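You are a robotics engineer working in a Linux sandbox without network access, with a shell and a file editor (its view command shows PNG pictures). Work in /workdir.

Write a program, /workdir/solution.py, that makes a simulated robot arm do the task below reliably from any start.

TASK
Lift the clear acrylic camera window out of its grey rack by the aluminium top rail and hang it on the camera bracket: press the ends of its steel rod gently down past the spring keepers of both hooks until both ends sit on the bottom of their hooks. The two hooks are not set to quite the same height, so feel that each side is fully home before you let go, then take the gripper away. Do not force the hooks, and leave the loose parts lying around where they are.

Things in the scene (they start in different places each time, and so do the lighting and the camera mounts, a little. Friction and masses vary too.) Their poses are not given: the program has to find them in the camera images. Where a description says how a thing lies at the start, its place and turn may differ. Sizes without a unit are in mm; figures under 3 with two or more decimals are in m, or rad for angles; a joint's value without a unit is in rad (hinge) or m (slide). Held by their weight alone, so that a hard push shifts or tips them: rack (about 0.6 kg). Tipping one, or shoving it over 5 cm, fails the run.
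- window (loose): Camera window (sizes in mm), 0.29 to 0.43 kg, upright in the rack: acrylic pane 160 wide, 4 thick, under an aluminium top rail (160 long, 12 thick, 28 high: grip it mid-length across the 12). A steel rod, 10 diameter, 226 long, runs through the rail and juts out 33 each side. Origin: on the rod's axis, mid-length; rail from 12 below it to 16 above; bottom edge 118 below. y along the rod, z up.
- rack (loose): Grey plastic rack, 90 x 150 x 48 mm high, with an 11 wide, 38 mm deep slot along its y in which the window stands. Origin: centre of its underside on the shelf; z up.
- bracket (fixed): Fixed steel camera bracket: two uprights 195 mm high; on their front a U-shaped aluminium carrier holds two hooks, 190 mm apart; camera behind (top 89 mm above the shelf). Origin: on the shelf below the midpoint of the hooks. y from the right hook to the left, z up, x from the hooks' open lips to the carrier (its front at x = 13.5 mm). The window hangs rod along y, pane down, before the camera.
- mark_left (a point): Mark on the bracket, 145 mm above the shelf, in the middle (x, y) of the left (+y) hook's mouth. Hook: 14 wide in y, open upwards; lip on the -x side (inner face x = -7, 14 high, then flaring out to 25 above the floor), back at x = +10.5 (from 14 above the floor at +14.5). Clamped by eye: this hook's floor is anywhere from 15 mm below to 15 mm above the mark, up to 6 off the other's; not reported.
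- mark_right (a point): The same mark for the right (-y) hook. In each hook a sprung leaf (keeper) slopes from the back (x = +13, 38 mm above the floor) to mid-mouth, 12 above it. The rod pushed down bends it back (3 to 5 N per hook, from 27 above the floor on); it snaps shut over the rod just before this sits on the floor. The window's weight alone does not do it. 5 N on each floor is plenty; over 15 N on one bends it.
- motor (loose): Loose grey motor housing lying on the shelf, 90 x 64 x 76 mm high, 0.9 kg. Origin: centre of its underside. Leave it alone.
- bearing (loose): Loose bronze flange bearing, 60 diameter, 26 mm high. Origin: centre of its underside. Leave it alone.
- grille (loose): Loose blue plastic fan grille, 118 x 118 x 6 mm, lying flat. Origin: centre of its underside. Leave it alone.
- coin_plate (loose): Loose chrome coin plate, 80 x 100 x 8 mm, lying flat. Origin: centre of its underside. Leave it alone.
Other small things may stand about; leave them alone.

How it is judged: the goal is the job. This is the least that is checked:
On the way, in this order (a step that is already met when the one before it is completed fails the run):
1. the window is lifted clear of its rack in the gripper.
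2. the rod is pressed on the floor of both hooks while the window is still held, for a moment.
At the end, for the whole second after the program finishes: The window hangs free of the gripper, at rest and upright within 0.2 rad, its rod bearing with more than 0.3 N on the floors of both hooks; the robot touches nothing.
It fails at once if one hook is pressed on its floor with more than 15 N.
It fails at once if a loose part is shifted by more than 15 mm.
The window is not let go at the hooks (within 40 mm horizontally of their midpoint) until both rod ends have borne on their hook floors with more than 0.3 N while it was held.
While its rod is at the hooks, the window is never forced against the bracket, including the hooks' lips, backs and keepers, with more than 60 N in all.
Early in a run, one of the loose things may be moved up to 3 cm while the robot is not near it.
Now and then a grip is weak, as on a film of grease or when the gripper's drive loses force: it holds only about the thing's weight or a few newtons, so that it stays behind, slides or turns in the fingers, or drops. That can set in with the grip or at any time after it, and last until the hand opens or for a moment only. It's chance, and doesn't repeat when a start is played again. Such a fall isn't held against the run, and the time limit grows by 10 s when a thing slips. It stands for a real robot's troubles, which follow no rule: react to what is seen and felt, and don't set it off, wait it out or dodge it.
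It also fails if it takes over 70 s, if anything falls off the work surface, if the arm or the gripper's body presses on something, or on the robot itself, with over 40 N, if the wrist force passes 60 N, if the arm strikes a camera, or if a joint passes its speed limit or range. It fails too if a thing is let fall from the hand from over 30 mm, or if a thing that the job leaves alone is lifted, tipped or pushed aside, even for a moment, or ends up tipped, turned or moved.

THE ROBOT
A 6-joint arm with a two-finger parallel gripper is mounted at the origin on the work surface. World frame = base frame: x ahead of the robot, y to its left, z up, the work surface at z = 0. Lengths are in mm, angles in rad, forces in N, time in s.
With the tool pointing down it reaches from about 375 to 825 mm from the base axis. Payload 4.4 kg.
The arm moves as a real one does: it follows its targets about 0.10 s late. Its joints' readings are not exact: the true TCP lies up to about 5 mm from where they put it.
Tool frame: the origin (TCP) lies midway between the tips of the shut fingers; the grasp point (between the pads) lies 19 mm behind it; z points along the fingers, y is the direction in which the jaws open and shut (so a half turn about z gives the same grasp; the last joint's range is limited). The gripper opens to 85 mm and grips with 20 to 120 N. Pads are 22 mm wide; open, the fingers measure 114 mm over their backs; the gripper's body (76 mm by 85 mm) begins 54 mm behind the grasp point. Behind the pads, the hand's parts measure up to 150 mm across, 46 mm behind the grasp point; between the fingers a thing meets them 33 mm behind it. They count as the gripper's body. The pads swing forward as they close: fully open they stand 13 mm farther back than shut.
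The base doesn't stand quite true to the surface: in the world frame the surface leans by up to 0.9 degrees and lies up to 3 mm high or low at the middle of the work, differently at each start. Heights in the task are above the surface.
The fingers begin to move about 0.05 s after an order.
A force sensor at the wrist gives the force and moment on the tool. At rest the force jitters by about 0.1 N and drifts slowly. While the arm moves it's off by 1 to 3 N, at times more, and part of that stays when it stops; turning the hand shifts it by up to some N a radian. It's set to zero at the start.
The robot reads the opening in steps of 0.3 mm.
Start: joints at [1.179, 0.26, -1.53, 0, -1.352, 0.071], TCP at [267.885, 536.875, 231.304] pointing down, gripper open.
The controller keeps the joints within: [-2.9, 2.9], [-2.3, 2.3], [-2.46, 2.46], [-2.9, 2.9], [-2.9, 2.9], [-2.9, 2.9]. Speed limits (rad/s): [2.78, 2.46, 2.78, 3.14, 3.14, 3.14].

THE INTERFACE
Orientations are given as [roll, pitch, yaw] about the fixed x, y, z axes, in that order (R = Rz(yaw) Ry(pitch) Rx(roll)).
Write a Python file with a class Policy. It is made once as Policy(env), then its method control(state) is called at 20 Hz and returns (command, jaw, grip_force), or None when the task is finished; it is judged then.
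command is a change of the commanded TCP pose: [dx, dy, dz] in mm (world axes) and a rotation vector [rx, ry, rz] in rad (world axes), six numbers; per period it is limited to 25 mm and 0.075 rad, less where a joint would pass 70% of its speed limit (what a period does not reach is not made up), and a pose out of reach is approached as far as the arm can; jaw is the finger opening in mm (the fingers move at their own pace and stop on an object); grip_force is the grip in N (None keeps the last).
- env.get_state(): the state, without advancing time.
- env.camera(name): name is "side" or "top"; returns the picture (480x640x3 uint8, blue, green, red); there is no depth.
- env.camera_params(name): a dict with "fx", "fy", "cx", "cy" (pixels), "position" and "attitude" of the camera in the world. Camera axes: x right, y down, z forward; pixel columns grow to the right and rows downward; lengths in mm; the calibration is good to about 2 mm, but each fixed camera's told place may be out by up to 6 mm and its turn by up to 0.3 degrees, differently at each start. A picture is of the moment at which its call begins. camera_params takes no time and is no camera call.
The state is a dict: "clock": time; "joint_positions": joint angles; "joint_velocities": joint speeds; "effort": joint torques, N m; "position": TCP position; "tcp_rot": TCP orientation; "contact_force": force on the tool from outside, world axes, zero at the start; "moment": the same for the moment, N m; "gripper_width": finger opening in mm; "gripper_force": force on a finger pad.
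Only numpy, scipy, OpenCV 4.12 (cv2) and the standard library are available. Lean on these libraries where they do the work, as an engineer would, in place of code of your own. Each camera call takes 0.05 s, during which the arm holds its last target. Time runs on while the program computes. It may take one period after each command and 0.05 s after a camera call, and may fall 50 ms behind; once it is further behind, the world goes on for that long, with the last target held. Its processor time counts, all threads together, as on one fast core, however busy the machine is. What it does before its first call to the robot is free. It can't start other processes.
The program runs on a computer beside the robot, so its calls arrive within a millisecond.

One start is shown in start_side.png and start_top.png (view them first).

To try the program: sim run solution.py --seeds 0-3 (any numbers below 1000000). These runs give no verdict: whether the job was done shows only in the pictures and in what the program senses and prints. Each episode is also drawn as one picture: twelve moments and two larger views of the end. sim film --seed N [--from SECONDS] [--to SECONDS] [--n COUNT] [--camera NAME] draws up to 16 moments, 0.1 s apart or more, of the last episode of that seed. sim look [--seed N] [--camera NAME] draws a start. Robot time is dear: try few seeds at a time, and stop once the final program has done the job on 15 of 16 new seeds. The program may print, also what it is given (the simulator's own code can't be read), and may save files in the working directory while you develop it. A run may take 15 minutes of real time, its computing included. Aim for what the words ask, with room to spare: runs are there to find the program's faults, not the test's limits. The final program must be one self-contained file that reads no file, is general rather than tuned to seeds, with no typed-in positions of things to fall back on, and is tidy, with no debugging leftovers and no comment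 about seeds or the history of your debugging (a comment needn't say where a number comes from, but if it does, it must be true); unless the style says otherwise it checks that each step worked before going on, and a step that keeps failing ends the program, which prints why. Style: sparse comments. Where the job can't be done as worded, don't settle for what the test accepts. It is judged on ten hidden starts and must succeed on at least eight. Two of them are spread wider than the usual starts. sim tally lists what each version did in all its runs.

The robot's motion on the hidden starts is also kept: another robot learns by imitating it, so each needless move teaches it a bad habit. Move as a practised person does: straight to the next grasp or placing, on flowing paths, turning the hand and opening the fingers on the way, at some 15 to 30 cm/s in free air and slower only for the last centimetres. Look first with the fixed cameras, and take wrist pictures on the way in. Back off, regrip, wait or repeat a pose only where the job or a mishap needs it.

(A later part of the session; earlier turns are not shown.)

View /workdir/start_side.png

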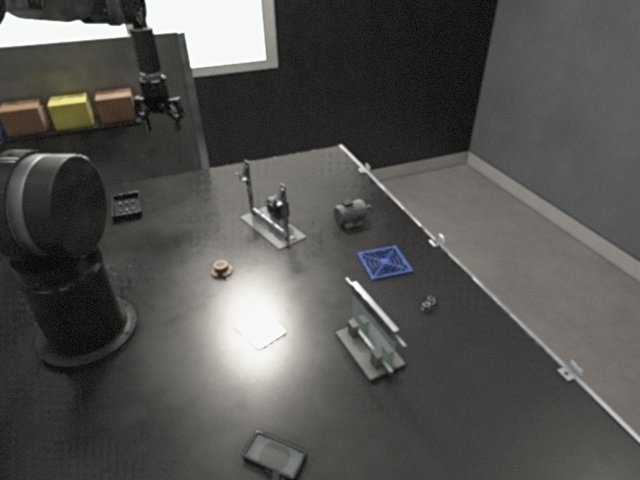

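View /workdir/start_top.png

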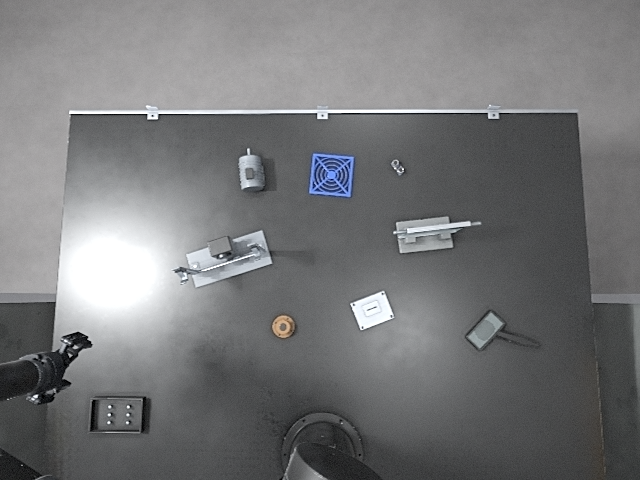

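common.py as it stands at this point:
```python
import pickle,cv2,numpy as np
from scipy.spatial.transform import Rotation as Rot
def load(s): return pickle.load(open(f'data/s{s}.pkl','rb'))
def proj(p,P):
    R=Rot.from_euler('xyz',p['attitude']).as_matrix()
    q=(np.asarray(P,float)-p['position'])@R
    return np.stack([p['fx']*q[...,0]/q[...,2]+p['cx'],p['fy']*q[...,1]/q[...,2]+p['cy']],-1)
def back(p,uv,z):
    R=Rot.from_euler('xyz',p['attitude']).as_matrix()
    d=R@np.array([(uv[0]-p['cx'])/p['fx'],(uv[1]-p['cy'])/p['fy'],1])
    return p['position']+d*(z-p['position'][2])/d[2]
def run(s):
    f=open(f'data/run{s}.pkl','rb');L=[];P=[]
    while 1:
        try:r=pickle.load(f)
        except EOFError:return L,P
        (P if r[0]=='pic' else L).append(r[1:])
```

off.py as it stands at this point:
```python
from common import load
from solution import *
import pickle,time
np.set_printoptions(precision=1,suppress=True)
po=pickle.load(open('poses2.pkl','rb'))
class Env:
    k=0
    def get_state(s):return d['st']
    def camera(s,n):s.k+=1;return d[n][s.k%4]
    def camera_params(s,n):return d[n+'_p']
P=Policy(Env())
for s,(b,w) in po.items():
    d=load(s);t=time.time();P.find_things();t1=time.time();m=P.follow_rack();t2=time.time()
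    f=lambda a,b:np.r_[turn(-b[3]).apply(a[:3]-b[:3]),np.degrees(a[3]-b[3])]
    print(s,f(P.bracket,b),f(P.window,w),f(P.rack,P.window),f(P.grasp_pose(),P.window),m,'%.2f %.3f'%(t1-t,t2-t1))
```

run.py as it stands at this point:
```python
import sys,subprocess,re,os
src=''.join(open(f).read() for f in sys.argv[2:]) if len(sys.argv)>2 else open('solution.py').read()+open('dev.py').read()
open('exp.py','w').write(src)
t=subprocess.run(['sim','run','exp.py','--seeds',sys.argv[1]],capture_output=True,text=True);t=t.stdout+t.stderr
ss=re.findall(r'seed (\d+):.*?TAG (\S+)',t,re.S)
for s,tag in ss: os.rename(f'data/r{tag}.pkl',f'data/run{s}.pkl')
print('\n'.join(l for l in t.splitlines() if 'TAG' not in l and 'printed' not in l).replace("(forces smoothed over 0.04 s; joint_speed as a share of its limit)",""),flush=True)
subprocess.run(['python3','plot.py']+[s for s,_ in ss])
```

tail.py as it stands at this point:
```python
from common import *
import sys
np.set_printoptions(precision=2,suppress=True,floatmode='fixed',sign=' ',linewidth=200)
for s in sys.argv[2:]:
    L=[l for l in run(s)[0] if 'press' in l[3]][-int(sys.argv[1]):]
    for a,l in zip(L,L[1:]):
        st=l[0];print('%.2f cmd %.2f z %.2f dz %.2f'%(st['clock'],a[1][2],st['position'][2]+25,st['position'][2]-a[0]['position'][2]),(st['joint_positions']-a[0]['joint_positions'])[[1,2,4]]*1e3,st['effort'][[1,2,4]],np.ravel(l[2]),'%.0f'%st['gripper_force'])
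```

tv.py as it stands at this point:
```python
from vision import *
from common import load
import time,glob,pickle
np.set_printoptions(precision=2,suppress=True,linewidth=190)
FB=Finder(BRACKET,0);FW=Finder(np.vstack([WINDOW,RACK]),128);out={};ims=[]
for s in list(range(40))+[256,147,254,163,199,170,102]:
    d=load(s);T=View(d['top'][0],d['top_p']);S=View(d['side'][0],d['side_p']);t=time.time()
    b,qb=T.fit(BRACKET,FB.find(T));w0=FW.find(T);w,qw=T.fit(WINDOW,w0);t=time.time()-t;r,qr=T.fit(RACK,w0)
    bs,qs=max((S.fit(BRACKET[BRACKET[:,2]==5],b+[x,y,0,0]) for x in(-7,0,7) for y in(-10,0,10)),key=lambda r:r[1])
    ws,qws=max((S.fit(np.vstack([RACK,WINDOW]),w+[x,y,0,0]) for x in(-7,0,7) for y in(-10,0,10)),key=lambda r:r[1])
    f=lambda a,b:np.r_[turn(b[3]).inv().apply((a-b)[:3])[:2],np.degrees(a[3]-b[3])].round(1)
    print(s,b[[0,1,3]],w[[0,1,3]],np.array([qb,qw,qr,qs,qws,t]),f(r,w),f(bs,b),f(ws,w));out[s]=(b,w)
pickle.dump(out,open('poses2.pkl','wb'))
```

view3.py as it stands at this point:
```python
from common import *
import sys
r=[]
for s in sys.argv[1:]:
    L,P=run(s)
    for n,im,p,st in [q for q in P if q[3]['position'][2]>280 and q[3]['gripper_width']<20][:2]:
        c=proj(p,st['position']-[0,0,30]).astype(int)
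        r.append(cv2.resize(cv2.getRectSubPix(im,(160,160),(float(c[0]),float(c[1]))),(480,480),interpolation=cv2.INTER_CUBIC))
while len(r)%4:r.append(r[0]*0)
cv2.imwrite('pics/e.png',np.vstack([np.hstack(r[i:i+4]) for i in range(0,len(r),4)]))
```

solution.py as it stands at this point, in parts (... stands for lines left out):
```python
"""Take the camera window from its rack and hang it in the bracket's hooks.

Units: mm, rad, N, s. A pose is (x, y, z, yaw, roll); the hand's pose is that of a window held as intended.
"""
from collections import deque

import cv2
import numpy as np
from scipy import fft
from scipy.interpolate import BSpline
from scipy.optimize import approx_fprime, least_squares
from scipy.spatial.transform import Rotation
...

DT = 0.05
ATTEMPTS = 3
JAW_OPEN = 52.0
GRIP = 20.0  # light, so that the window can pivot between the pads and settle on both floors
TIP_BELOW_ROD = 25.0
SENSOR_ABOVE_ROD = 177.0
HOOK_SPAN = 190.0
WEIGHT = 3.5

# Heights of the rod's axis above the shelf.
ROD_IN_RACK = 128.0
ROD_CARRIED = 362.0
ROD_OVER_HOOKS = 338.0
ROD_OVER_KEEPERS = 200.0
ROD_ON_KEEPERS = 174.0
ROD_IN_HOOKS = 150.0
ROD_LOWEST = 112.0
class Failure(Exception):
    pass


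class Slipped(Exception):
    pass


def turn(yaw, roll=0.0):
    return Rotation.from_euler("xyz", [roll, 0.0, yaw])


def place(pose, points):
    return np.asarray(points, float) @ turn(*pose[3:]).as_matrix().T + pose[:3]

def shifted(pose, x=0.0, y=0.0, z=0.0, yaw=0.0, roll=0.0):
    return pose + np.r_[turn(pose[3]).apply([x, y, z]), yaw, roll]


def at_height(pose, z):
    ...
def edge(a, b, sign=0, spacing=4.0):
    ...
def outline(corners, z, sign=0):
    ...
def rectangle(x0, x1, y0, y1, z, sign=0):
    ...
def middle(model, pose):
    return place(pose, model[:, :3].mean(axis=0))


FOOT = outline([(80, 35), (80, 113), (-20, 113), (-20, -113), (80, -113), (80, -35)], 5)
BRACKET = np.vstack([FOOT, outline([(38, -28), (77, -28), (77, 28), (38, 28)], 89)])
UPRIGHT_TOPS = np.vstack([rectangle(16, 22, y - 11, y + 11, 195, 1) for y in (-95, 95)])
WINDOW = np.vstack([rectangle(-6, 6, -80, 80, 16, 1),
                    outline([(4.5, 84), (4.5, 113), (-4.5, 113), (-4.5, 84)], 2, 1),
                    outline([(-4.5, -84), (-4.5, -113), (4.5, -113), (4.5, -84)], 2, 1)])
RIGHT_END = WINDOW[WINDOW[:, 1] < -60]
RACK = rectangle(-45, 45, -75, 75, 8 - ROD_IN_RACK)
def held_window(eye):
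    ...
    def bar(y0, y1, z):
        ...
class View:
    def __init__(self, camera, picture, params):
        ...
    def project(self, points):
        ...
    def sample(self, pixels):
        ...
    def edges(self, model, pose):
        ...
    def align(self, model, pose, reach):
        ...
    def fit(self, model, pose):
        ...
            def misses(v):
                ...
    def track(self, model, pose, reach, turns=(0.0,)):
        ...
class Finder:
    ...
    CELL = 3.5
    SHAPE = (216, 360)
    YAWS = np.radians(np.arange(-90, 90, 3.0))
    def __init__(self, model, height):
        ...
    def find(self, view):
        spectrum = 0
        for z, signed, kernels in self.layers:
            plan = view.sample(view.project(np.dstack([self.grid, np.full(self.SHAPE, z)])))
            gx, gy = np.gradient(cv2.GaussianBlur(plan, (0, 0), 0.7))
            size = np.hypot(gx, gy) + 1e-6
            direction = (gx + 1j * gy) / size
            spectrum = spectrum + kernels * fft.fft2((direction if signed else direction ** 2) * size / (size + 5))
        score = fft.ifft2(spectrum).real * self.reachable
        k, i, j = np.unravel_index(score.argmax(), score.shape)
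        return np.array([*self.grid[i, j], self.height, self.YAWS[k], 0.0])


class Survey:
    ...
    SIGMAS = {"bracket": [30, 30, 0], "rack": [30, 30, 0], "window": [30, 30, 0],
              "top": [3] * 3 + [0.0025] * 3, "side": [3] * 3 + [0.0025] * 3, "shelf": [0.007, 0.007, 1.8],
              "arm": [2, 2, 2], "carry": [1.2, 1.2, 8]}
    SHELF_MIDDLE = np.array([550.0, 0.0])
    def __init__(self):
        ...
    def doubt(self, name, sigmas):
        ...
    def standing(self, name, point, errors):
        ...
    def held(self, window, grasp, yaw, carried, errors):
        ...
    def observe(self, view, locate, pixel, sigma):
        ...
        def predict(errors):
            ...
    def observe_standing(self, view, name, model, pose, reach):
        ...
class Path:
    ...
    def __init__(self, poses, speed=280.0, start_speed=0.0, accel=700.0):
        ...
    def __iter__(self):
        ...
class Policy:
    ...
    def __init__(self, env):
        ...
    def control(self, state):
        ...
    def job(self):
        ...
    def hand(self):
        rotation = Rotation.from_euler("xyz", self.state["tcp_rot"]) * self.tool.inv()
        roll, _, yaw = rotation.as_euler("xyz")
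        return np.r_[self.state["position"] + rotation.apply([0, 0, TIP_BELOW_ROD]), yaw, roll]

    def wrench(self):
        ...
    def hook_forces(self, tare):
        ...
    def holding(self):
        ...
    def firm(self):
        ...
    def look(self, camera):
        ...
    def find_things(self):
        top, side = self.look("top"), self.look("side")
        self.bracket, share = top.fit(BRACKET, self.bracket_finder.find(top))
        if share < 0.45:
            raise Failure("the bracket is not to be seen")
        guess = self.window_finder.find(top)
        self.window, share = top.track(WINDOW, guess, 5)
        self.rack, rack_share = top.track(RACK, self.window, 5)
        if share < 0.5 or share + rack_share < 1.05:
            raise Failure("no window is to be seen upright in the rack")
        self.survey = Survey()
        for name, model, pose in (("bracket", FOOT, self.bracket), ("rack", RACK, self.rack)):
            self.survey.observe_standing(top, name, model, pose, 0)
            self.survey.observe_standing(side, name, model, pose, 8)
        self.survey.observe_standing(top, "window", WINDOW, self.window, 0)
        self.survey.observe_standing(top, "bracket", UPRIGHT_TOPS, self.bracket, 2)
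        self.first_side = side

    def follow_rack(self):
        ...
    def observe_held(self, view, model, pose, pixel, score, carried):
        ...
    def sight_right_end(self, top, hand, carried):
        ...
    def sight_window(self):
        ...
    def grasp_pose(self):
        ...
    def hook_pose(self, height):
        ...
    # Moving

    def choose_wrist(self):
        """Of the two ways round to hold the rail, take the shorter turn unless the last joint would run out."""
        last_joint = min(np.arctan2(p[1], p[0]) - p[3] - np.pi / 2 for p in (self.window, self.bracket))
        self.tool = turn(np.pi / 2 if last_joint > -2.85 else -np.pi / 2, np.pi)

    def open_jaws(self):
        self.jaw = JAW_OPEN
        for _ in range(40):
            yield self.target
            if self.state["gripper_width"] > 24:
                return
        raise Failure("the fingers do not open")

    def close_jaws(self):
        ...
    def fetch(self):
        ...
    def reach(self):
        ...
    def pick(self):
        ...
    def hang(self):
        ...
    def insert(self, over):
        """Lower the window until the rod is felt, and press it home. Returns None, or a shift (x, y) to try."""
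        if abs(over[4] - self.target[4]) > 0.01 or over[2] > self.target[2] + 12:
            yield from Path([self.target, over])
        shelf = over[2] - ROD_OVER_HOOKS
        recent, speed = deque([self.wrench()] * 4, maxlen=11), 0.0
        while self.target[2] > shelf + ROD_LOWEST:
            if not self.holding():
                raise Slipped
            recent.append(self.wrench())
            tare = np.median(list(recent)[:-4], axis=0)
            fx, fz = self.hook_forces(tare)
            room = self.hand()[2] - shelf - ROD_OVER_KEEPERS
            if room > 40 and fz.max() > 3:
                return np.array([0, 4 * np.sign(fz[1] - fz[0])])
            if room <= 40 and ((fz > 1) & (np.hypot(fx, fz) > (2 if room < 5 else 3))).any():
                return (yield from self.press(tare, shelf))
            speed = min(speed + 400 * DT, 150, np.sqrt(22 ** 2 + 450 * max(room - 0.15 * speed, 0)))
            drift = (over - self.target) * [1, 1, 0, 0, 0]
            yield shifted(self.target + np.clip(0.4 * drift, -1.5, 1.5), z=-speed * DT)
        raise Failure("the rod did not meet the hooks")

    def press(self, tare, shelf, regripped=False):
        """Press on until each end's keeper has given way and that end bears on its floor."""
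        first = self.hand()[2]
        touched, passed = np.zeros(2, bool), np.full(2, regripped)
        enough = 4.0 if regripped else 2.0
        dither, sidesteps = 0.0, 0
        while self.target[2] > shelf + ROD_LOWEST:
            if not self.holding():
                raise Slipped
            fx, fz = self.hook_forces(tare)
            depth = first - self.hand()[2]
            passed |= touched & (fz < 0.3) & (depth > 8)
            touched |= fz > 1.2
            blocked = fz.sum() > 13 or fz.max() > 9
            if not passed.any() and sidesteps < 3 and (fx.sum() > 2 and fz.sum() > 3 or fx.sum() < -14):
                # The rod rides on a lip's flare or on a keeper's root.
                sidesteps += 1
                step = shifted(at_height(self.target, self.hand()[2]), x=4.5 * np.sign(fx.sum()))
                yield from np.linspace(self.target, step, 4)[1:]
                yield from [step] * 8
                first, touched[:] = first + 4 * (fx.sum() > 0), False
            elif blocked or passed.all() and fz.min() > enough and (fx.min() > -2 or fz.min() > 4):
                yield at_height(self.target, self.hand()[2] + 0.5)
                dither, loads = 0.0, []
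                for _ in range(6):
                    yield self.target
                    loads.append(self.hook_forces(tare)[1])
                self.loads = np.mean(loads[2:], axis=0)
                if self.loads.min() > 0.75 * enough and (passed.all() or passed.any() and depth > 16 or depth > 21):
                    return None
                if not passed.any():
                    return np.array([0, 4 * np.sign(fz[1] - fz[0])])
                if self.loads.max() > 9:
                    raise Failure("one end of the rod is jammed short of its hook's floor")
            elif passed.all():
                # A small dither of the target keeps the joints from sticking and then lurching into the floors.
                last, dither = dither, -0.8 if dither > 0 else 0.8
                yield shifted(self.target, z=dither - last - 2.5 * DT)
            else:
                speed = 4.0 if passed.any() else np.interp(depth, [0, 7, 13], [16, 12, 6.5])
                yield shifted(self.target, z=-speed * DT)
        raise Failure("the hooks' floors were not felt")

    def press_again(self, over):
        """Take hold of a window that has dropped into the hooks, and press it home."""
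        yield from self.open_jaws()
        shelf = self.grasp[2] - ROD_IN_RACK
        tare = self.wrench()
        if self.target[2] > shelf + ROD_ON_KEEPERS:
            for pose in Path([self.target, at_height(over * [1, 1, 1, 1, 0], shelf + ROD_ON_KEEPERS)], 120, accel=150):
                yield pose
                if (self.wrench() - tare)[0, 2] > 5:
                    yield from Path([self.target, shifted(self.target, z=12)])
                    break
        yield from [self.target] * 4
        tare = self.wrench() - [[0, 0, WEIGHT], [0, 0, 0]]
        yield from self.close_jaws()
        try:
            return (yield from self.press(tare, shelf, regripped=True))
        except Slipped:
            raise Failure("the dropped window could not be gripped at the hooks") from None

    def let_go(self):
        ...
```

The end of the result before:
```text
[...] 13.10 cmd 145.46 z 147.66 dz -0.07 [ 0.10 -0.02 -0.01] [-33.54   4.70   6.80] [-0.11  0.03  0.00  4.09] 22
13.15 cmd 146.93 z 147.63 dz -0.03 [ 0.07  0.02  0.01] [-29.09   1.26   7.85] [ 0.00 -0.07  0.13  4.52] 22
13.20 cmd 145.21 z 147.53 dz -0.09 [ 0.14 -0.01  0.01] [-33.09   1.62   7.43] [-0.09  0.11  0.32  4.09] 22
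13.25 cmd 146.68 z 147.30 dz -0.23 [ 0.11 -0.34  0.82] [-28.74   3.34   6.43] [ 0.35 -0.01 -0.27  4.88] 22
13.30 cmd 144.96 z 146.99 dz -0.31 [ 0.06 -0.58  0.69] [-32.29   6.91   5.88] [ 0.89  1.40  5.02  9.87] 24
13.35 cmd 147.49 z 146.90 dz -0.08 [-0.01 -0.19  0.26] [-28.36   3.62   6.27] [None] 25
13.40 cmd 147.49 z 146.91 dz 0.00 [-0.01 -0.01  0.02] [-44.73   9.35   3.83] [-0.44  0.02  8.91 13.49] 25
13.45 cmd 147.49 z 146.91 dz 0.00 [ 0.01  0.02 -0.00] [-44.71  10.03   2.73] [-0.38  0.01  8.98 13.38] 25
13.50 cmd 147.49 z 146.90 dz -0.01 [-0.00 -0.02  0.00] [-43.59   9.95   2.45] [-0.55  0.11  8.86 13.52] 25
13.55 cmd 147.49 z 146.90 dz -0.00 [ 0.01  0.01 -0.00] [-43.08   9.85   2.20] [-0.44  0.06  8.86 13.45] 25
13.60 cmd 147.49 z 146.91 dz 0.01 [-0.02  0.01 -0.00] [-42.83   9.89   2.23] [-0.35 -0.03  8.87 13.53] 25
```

```bash
cd /workdir; cat > fk.py <<'E'
from common import *
L=[l[0] for s in('1','0','3','o4') for l in run(s)[0]];q=np.array([l['joint_positions'] for l in L]);p=np.array([l['position'] for l in L]);R=Rot.from_euler('xyz',[l['tcp_rot'] for l in L]).as_matrix()
u=np.c_[np.cos(q[:,0]),np.sin(q[:,0])];c=(p[:,:2]*u).sum(1)+1j*p[:,2];t=(R[:,:2,2]*u).sum(1)+1j*R[:,2,2]
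A=np.c_[np.ones(len(q)),np.exp(-1j*q[:,1]),np.exp(-1j*(q[:,1]-q[:,2])),t];x=np.linalg.lstsq(A,c)[0];print(x.round(1),abs(A@x-c).max())
E
python3 fk.py; cat > wy.py <<'E'
from common import load
from solution import *
import pickle
po=pickle.load(open('poses2.pkl','rb'));ims=[]
def ends(s): return [edge((4*s,113*s,1),(-4*s,113*s,1),1,1),edge((6.5*s,80*s,16),(-6.5*s,80*s,16),1,1.6)]
ENDS=np.vstack(ends(1)+ends(-1));print(len(ENDS),len(WINDOW))
for s,(b,w) in po.items():
    d=load(s);w=np.r_[w,0];r=[]
    for k in range(4):
        T=View('top',d['top'][k],d['top_p']);M=np.vstack([WINDOW,ENDS,ENDS])
        a,q=T.track(M,shifted(w,x=2,y=(-8,8)[k%2],yaw=(-.02,.02)[k//2]),6);r.append(turn(-w[3]).apply((a-w)[:3])[1])
    if max(np.abs(r))>.8 or q<.7:print(s,np.round(r,1),'%.2f'%q)
    X,Y=np.meshgrid(np.arange(20,-20,-.5),np.arange(150,-150,-.5),indexing='ij')
    im=cv2.cvtColor(np.clip(T.sample(T.project(place(a,np.dstack([X,Y,X*0])))),0,255).astype(np.uint8),8)
    for y in(-113,113):cv2.line(im,((150-y)*2,0),((150-y)*2,28),(0,0,255))
    cv2.putText(im,str(s),(2,70),0,.6,(0,255,0),2);ims.append(im)
ims.append(im*0);cv2.imwrite('pics/e.png',np.vstack([np.hstack(ims[i:i+3]) for i in range(0,48,3)]))
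E
python3 wy.py
```

View /workdir/pics/e.png

```text
[3.000e-01+3.450e+02j 1.000e-01+3.758e+02j 0.000e+00+5.141e+02j
 3.651e+02-3.000e-01j] 0.09279994639125798
32 120
17 [-3.6 -3.5 -3.6 -3.5] 0.80
32 [-2.6 -2.5 -2.5 -2. ] 0.71
34 [0.6 0.5 0.7 0.6] 0.68
37 [-14.3  15.7 -14.4  15.7] 0.86
256 [0.1 0.1 0.1 0.1] 0.62
199 [2.6 2.6 2.6 2.7] 0.58
102 [-12.8 -12.8 -12.6 -12.6] 0.70
```

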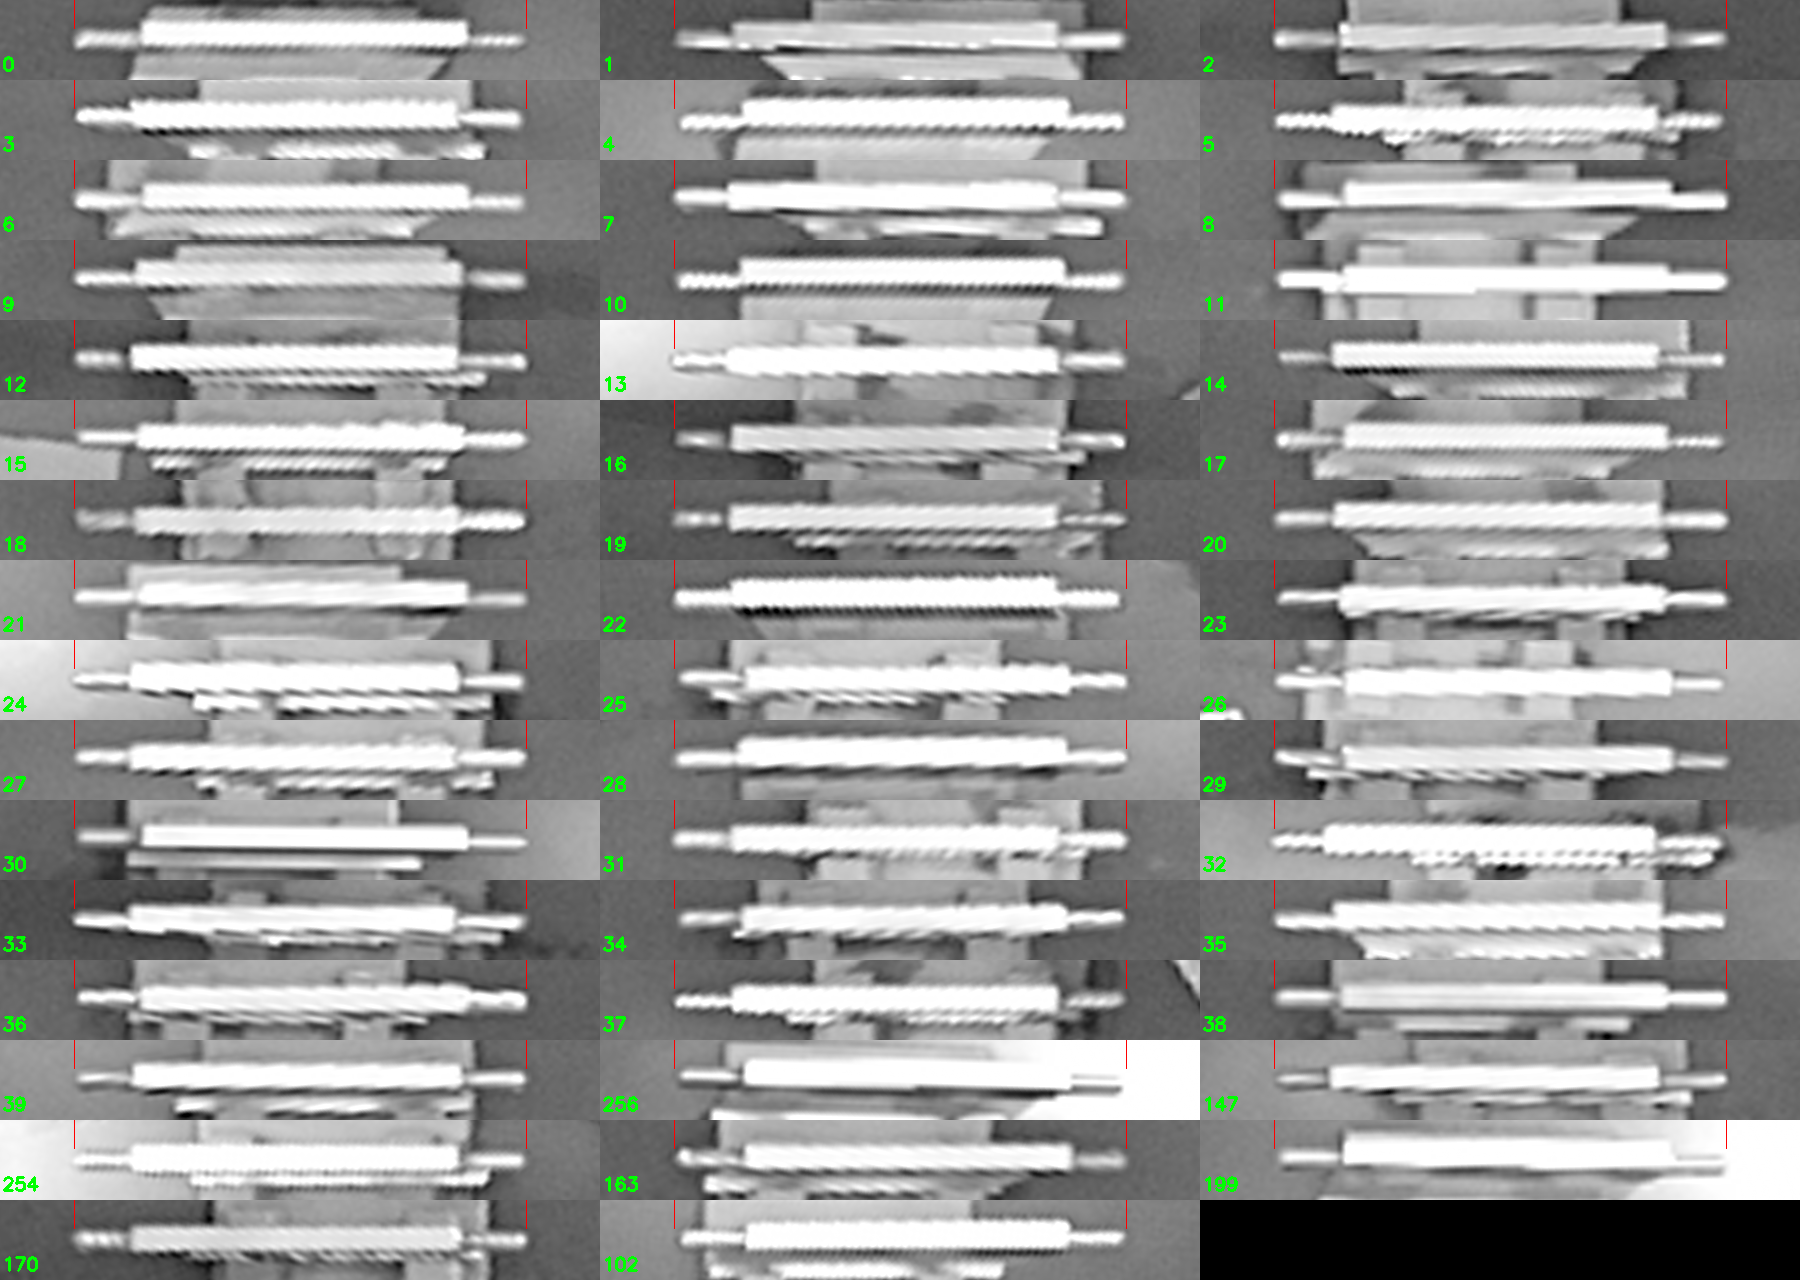

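```bash
cd /workdir; python3 - <<'E'
t=open('solution.py').read()
def R(a,b):
    global t
    assert t.count(a)==1,a
    t=t.replace(a,b)
R("(x, y, z, yaw, roll);","(x, y, z, yaw, roll, pitch);")
R('''def turn(yaw, roll=0.0):
    return Rotation.from_euler("xyz", [roll, 0.0, yaw])''','''def turn(yaw, roll=0.0, pitch=0.0):
    return Rotation.from_euler("xyz", [roll, pitch, yaw])


def pose_of(point, rotation):
    return np.r_[point, np.roll(rotation.as_euler("xyz"), 1)]''')
R("apply([x, y, z]), yaw, roll]","apply([x, y, z]), yaw, roll, 0.0]")
R("self.YAWS[k], 0.0]","self.YAWS[k], 0.0, 0.0]")
R("220, 400]","220, 400, 400]")
R('''        roll, _, yaw = rotation.as_euler("xyz")
        return np.r_[self.state["position"] + rotation.apply([0, 0, TIP_BELOW_ROD]), yaw, roll]''','''        return pose_of(self.state["position"] + rotation.apply([0, 0, TIP_BELOW_ROD]), rotation)''')
R("[1, 1, 0, 0, 0]","[1, 1, 0, 0, 0, 0]")
R("at_height(over * [1, 1, 1, 1, 0], shelf + ROD_ON_KEEPERS)], 120","at_height(level, shelf + ROD_ON_KEEPERS)], 120")
R("        shelf = self.grasp[2] - ROD_IN_RACK\n","        shelf, level = self.grasp[2] - ROD_IN_RACK, shifted(over, roll=-over[4])\n")
R('''                    outline([(-4.5, -84), (-4.5, -113), (4.5, -113), (4.5, -84)], 2, 1)])''','''                    outline([(-4.5, -84), (-4.5, -113), (4.5, -113), (4.5, -84)], 2, 1),
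                    *(edge((x * end, y * end, z), (-x * end, y * end, z), 1, x / 5)
                      for x, y, z in ((4, 113, 2), (6, 80, 16)) for end in (1, -1))])''')
R("top.track(WINDOW, guess, 5)","top.track(WINDOW, guess, 8)")
R("share < 0.5 or share + rack_share < 1.05","share < 0.45 or share + rack_share < 0.95")
R("HOOK_SPAN = 190.0\n","SHOULDER = np.array([0.0, 0.0, 345.0])\nHOOK_SPAN = 190.0\n")
R('''    def open_jaws(self):''','''    def nodded(self, pose, angle):
        """The pose lowered by turning only the shoulder joint."""
        nod = Rotation.from_rotvec(turn(self.state["joint_positions"][0]).apply([0, angle, 0]))
        return pose_of(SHOULDER + nod.apply(pose[:3] - SHOULDER), nod * turn(*pose[3:]))

    def open_jaws(self):''')
R('''                # A small dither of the target keeps the joints from sticking and then lurching into the floors.
                last, dither = dither, -0.8 if dither > 0 else 0.8
                yield shifted(self.target, z=dither - last - 2.5 * DT)
''','''                # Slow joints stick and then lurch, so only the shoulder creeps on, kept free by a dither.
                pose = self.target
                if not dither:
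                    lag = self.hand()[2] - pose[2]
                    pose = self.nodded(shifted(pose, z=lag), 0.0011 * lag)
                last, dither = dither, 0.0016 if dither < 0 else -0.0016
                yield self.nodded(pose, dither - last + 2.5 * DT / np.hypot(*pose[:2]))
''')
open('solution.py','w').write(t)
E
python3 off.py | awk '{print}' | sed -n '17,18p;38p;41,47p'; python3 run.py 1,4,15,28,6,9 | grep -v drawn; python3 tail.py 36 1
```

View /workdir/pics/plot.png

```text
16 [-0.  0.  0. -0.] [-0.   0.2  0.   0. ] [-0.8  4.5 -0.  -0.2] [ 3.6  0.4 -0.4  0. ] False 0.22 0.005
17 [-0. -0.  0.  0.] [-0.  -3.5  0.  -0.1] [-1.1  7.1 -0.  -0.3] [ 4.4 -1.6 -1.8  0. ] False 0.20 0.005
37 [-0.   0.1  0.  -0. ] [ 0.1 15.7  0.  -0.2] [-0.1 -8.2 -0.  -0. ] [-1.5 -0.1 -1.6  0. ] False 0.24 0.005
256 [ 0.   0.1  0.  -0. ] [-0.   0.1  0.   0. ] [-7.8 -1.2 -0.  -0.7] [ 1.8 -3.9 -2.3  0. ] False 0.22 0.005
147 [-0.  0.  0. -0.] [0.  0.1 0.  0.2] [ 1.  -2.7 -0.  -0.3] [0.4 3.7 0.6 0. ] False 0.20 0.005
254 [ 0.  -0.1  0.   0. ] [-0.   0.1  0.   0. ] [ 0.8  5.  -0.  -0.1] [-3.6 -0.1  0.7  0. ] False 0.22 0.005
163 [ 0.   0.1  0.  -0. ] [-0.  -0.  -0.   0.1] [-1.5 -3.3 -0.  -0.1] [-2.8 -1.5 -2.5  0. ] False 0.22 0.005
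199 [ 0.  -0.1  0.  -0. ] [ 0.1  2.5  0.  -0. ] [ -2.3 -10.8  -0.   -2.1] [1.1 1.5 1.7 0. ] False 0.23 0.004
170 [ 0.  -0.1  0.  -0. ] [-0.  -0.1  0.  -0. ] [-0.7 -7.  -0.  -0.2] [0.7 0.8 1.5 0. ] False 0.25 0.004
102 [-0.  0.  0.  0.] [ -0.1 -12.9   0.    0. ] [-0.4  8.1 -0.  -0.1] [-0.4 -7.  -2.9  0. ] False 0.29 0.006
seed 1: ran (16.22 s, 0.27 s of it while the program computed)
  peaks : {'wrist_N': 13.08, 'joint_speed': 0.25}
     | top0 0.79 r0.00 [ 1.5 -0.3  0. ] | side1 0.65 r0.00 [ 0.3 -0.2 -4.1] | top1 0.79 r0.00 [ 0.9 -0.6  0.8]
    Hung: the hooks' floors bore 5.7 N (left) and 11.0 N (right) before letting go.
    after: spread [0. 0. 0.] score 0.68
seed 4: ran (17.16 s, 0.26 s of it while the program computed)
  peaks : {'wrist_N': 19.52, 'joint_speed': 0.22}
     | top0 0.75 r0.00 [2.1 0.4 0. ] | side1 0.64 r0.00 [ 0.6  0.2 -1.2]
    Hung: the hooks' floors bore 9.4 N (left) and 6.0 N (right) before letting go.
    after: spread [0.2 0.  0. ] score 0.56
seed 15: ran (16.84 s, 0.24 s of it while the program computed)
  peaks : {'wrist_N': 13.18, 'joint_speed': 0.22}
     | top0 0.75 r0.00 [-1.9 -0.5  0.1] | side1 0.55 r-0.00 [ 1.   0.2 -1.1]
    Hung: the hooks' floors bore 5.4 N (left) and 6.6 N (right) before letting go.
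    after: spread [0.  0.2 0. ] score 0.54
seed 28: stopped at 25.85 s: the force at the wrist passed 60 N (25.85 s, 0.3 s of it while the program computed)
  peaks : {'wrist_N': 60.62, 'joint_speed': 0.22}
    RACK MOVED [ 0.2  -0.04 -0.   -0.    0.    0.  ]
seed 6: ran (16.37 s, 0.27 s of it while the program computed)
  peaks : {'wrist_N': 19.84, 'joint_speed': 0.27}
     | top0 0.67 r0.00 [-1.3 -0.6 -0. ] | side1 0.49 r0.00 [ 0.5 -0.1 -2.4]
    Hung: the hooks' floors bore 9.0 N (left) and 13.8 N (right) before letting go.
    after: spread [0.2 0.4 0. ] score 0.61
seed 9: ran (15.8 s, 0.25 s of it while the program computed)
  peaks : {'wrist_N': 13.16, 'joint_speed': 0.27}
     | top0 0.73 r0.00 [-1.3 -0.6  0.1] | side1 0.77 r0.00 [ 1.5 -0.4 -0.6] | top1 0.76 r0.00 [ 0.2 -0.3  0.3]
    Hung: the hooks' floors bore 9.6 N (left) and 5.9 N (right) before letting go.
    after: spread [0.  0.2 0. ] score 0.69
6 run
1 t 9.5-13.3 peak [ 5.9 11.1] final fx,fz [ 0.2  0.9  5.6 11. ] z 145.0 grip 25
4 t 10.2-14.2 peak [13.6  9.8] final fx,fz [0.7 0.5 6.6 3.3] z 164.0 grip 25
15 t 10.0-13.9 peak [5.5 6.7] final fx,fz [-0.2 -0.1  5.4  6.6] z 139.4 grip 23
28 t 10.2-25.8 peak [ 6.8 10.9] final fx,fz [ 27.3  24.1 -13.8 -10.4] z 167.0 grip 30
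6 t 9.7-13.4 peak [ 9.1 14. ] final fx,fz [ 1.8  0.8  9.  13.8] z 160.5 grip 24
9 t 9.2-12.8 peak [9.9 6. ] final fx,fz [4.3 2.7 9.5 5.9] z 162.2 grip 23
11.57 cmd 149.17 z 148.45 dz -0.04 [ 0.07  0.01  0.01] [-30.15  25.29   8.02] [-2.76  0.18 -0.62 -0.25] 23
11.62 cmd 147.00 z 148.34 dz -0.12 [ 0.18  0.00  0.00] [-38.27  26.48   8.11] [-2.85  0.05 -1.20  0.02] 23
11.67 cmd 148.92 z 148.25 dz -0.09 [ 0.14  0.00 -0.00] [-30.22  27.85   8.22] [-2.66 -0.01 -0.76 -0.26] 23
11.72 cmd 146.75 z 148.09 dz -0.16 [ 0.25 -0.01  0.00] [-38.81  29.03   8.18] [-2.53 -0.02 -1.20 -0.25] 23
11.77 cmd 148.67 z 147.95 dz -0.13 [ 0.22  0.01  0.01] [-30.95  30.10   8.28] [-2.34  0.11 -1.52  0.05] 23
11.82 cmd 146.50 z 147.77 dz -0.19 [ 0.28 -0.02 -0.01] [-39.72  31.46   8.33] [-2.18 -0.10 -1.97 -0.21] 23
11.87 cmd 148.42 z 147.61 dz -0.15 [ 0.24  0.00  0.02] [-31.88  32.57   8.31] [-2.10 -0.10 -2.28 -0.18] 23
11.92 cmd 146.25 z 147.43 dz -0.19 [ 0.29  0.00  0.01] [-40.69  33.80   8.40] [-1.86 -0.07 -3.72 -0.50] 22
11.97 cmd 148.17 z 147.29 dz -0.14 [ 0.23  0.02 -0.00] [-32.95  35.05   8.43] [-0.83  0.22 -2.72 -0.39] 23
12.02 cmd 146.00 z 147.12 dz -0.16 [ 0.25 -0.01  0.02] [-40.77  36.31   8.45] [-0.64  0.15 -1.96 -0.25] 23
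12.07 cmd 147.92 z 147.04 dz -0.08 [ 0.13  0.01  0.38] [-31.98  37.51   7.18] [-1.04  0.10 -1.51 -0.26] 23
12.12 cmd 145.75 z 146.93 dz -0.11 [ 0.17 -0.00  0.87] [-39.53  38.74   6.62] [-1.02  0.20 -1.55 -0.15] 23
12.17 cmd 147.67 z 146.87 dz -0.06 [ 0.11  0.02  0.01] [-30.87  39.91   6.57] [-0.86  0.16 -1.21 -0.08] 23
12.22 cmd 145.50 z 146.76 dz -0.11 [ 0.17  0.01  0.02] [-38.59  41.15   6.19] [-0.37  0.18 -0.71 -0.00] 23
12.27 cmd 147.42 z 146.69 dz -0.07 [ 0.11 -0.00 -0.00] [-30.11  42.37   5.88] [ 0.01  0.03 -0.51  0.20] 23
12.32 cmd 145.26 z 146.58 dz -0.12 [ 0.18  0.00  0.02] [-38.04  43.55   5.59] [ 0.11 -0.00  0.02 -0.00] 23
12.37 cmd 147.17 z 146.49 dz -0.08 [ 0.12 -0.01 -0.01] [-29.59  44.73   5.24] [-0.06  0.13  0.06  0.02] 23
12.42 cmd 145.01 z 146.36 dz -0.13 [ 0.22  0.01  0.02] [-37.76  45.96   4.91] [-0.05  0.16  0.26  0.41] 23
12.47 cmd 146.92 z 146.25 dz -0.10 [ 0.17  0.00 -0.01] [-29.44  47.10   4.55] [-0.04  0.36 -0.01  1.61] 23
12.52 cmd 144.76 z 146.11 dz -0.14 [ 0.23  0.00 -0.01] [-37.27  48.24   4.28] [ 0.03  0.37  0.03  2.57] 23
12.57 cmd 146.67 z 146.03 dz -0.08 [ 0.13  0.01  0.02] [-28.54  49.39   3.96] [-0.05  0.77  0.05  3.38] 23
12.62 cmd 144.51 z 145.91 dz -0.12 [ 0.20  0.01  0.02] [-36.04  50.56   3.64] [-0.07  0.83 -0.11  4.36] 24
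12.67 cmd 146.42 z 145.83 dz -0.08 [ 0.13  0.01 -0.01] [-27.27  51.76   3.30] [-0.09  0.93  0.14  4.80] 24
12.72 cmd 144.26 z 145.71 dz -0.12 [ 0.18 -0.01  0.00] [-35.13  52.91   2.92] [-0.12  0.78 -0.15  4.68] 24
12.77 cmd 146.18 z 145.61 dz -0.10 [ 0.16 -0.00 -0.00] [-26.59  54.06   2.58] [-0.23  0.76  0.07  4.48] 24
12.82 cmd 144.01 z 145.46 dz -0.16 [ 0.25  0.00 -0.01] [-34.86  55.11   2.32] [ 0.03  0.73 -0.21  4.73] 24
12.87 cmd 145.93 z 145.33 dz -0.12 [ 0.19 -0.00  0.01] [-26.81  56.34   1.88] [-0.03  0.92 -0.26  4.86] 24
12.92 cmd 143.76 z 145.17 dz -0.17 [ 0.27  0.02  0.00] [-35.37  57.50   1.52] [ 0.18  0.87 -0.13  4.61] 24
12.97 cmd 145.68 z 145.06 dz -0.10 [ 0.19  0.04 -0.01] [-26.79  58.56   1.29] [ 0.25  0.83  2.89  8.37] 25
13.02 cmd 145.56 z 145.03 dz -0.03 [ 0.10  0.06 -0.01] [-42.44  58.92   1.11] [None] 25
13.07 cmd 145.56 z 145.02 dz -0.01 [ 0.01 -0.01  0.01] [-42.37  58.59   1.30] [  0.22   0.92   5.67  10.96] 25
13.12 cmd 145.56 z 145.01 dz -0.01 [ 0.01 -0.02 -0.01] [-41.38  58.65   1.43] [  0.17   1.00   5.64  11.00] 25
13.17 cmd 145.56 z 145.02 dz 0.01 [-0.00  0.02  0.01] [-40.89  58.57   1.38] [  0.26   0.81   5.61  11.06] 25
13.22 cmd 145.56 z 145.01 dz -0.01 [ 0.01 -0.01  0.00] [-40.62  58.59   1.43] [  0.29   0.89   5.93  10.77] 25
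13.27 cmd 145.56 z 145.01 dz -0.01 [-0.00 -0.01  0.00] [-40.62  58.65   1.37] [  0.24   0.88   5.57  11.04] 25
```

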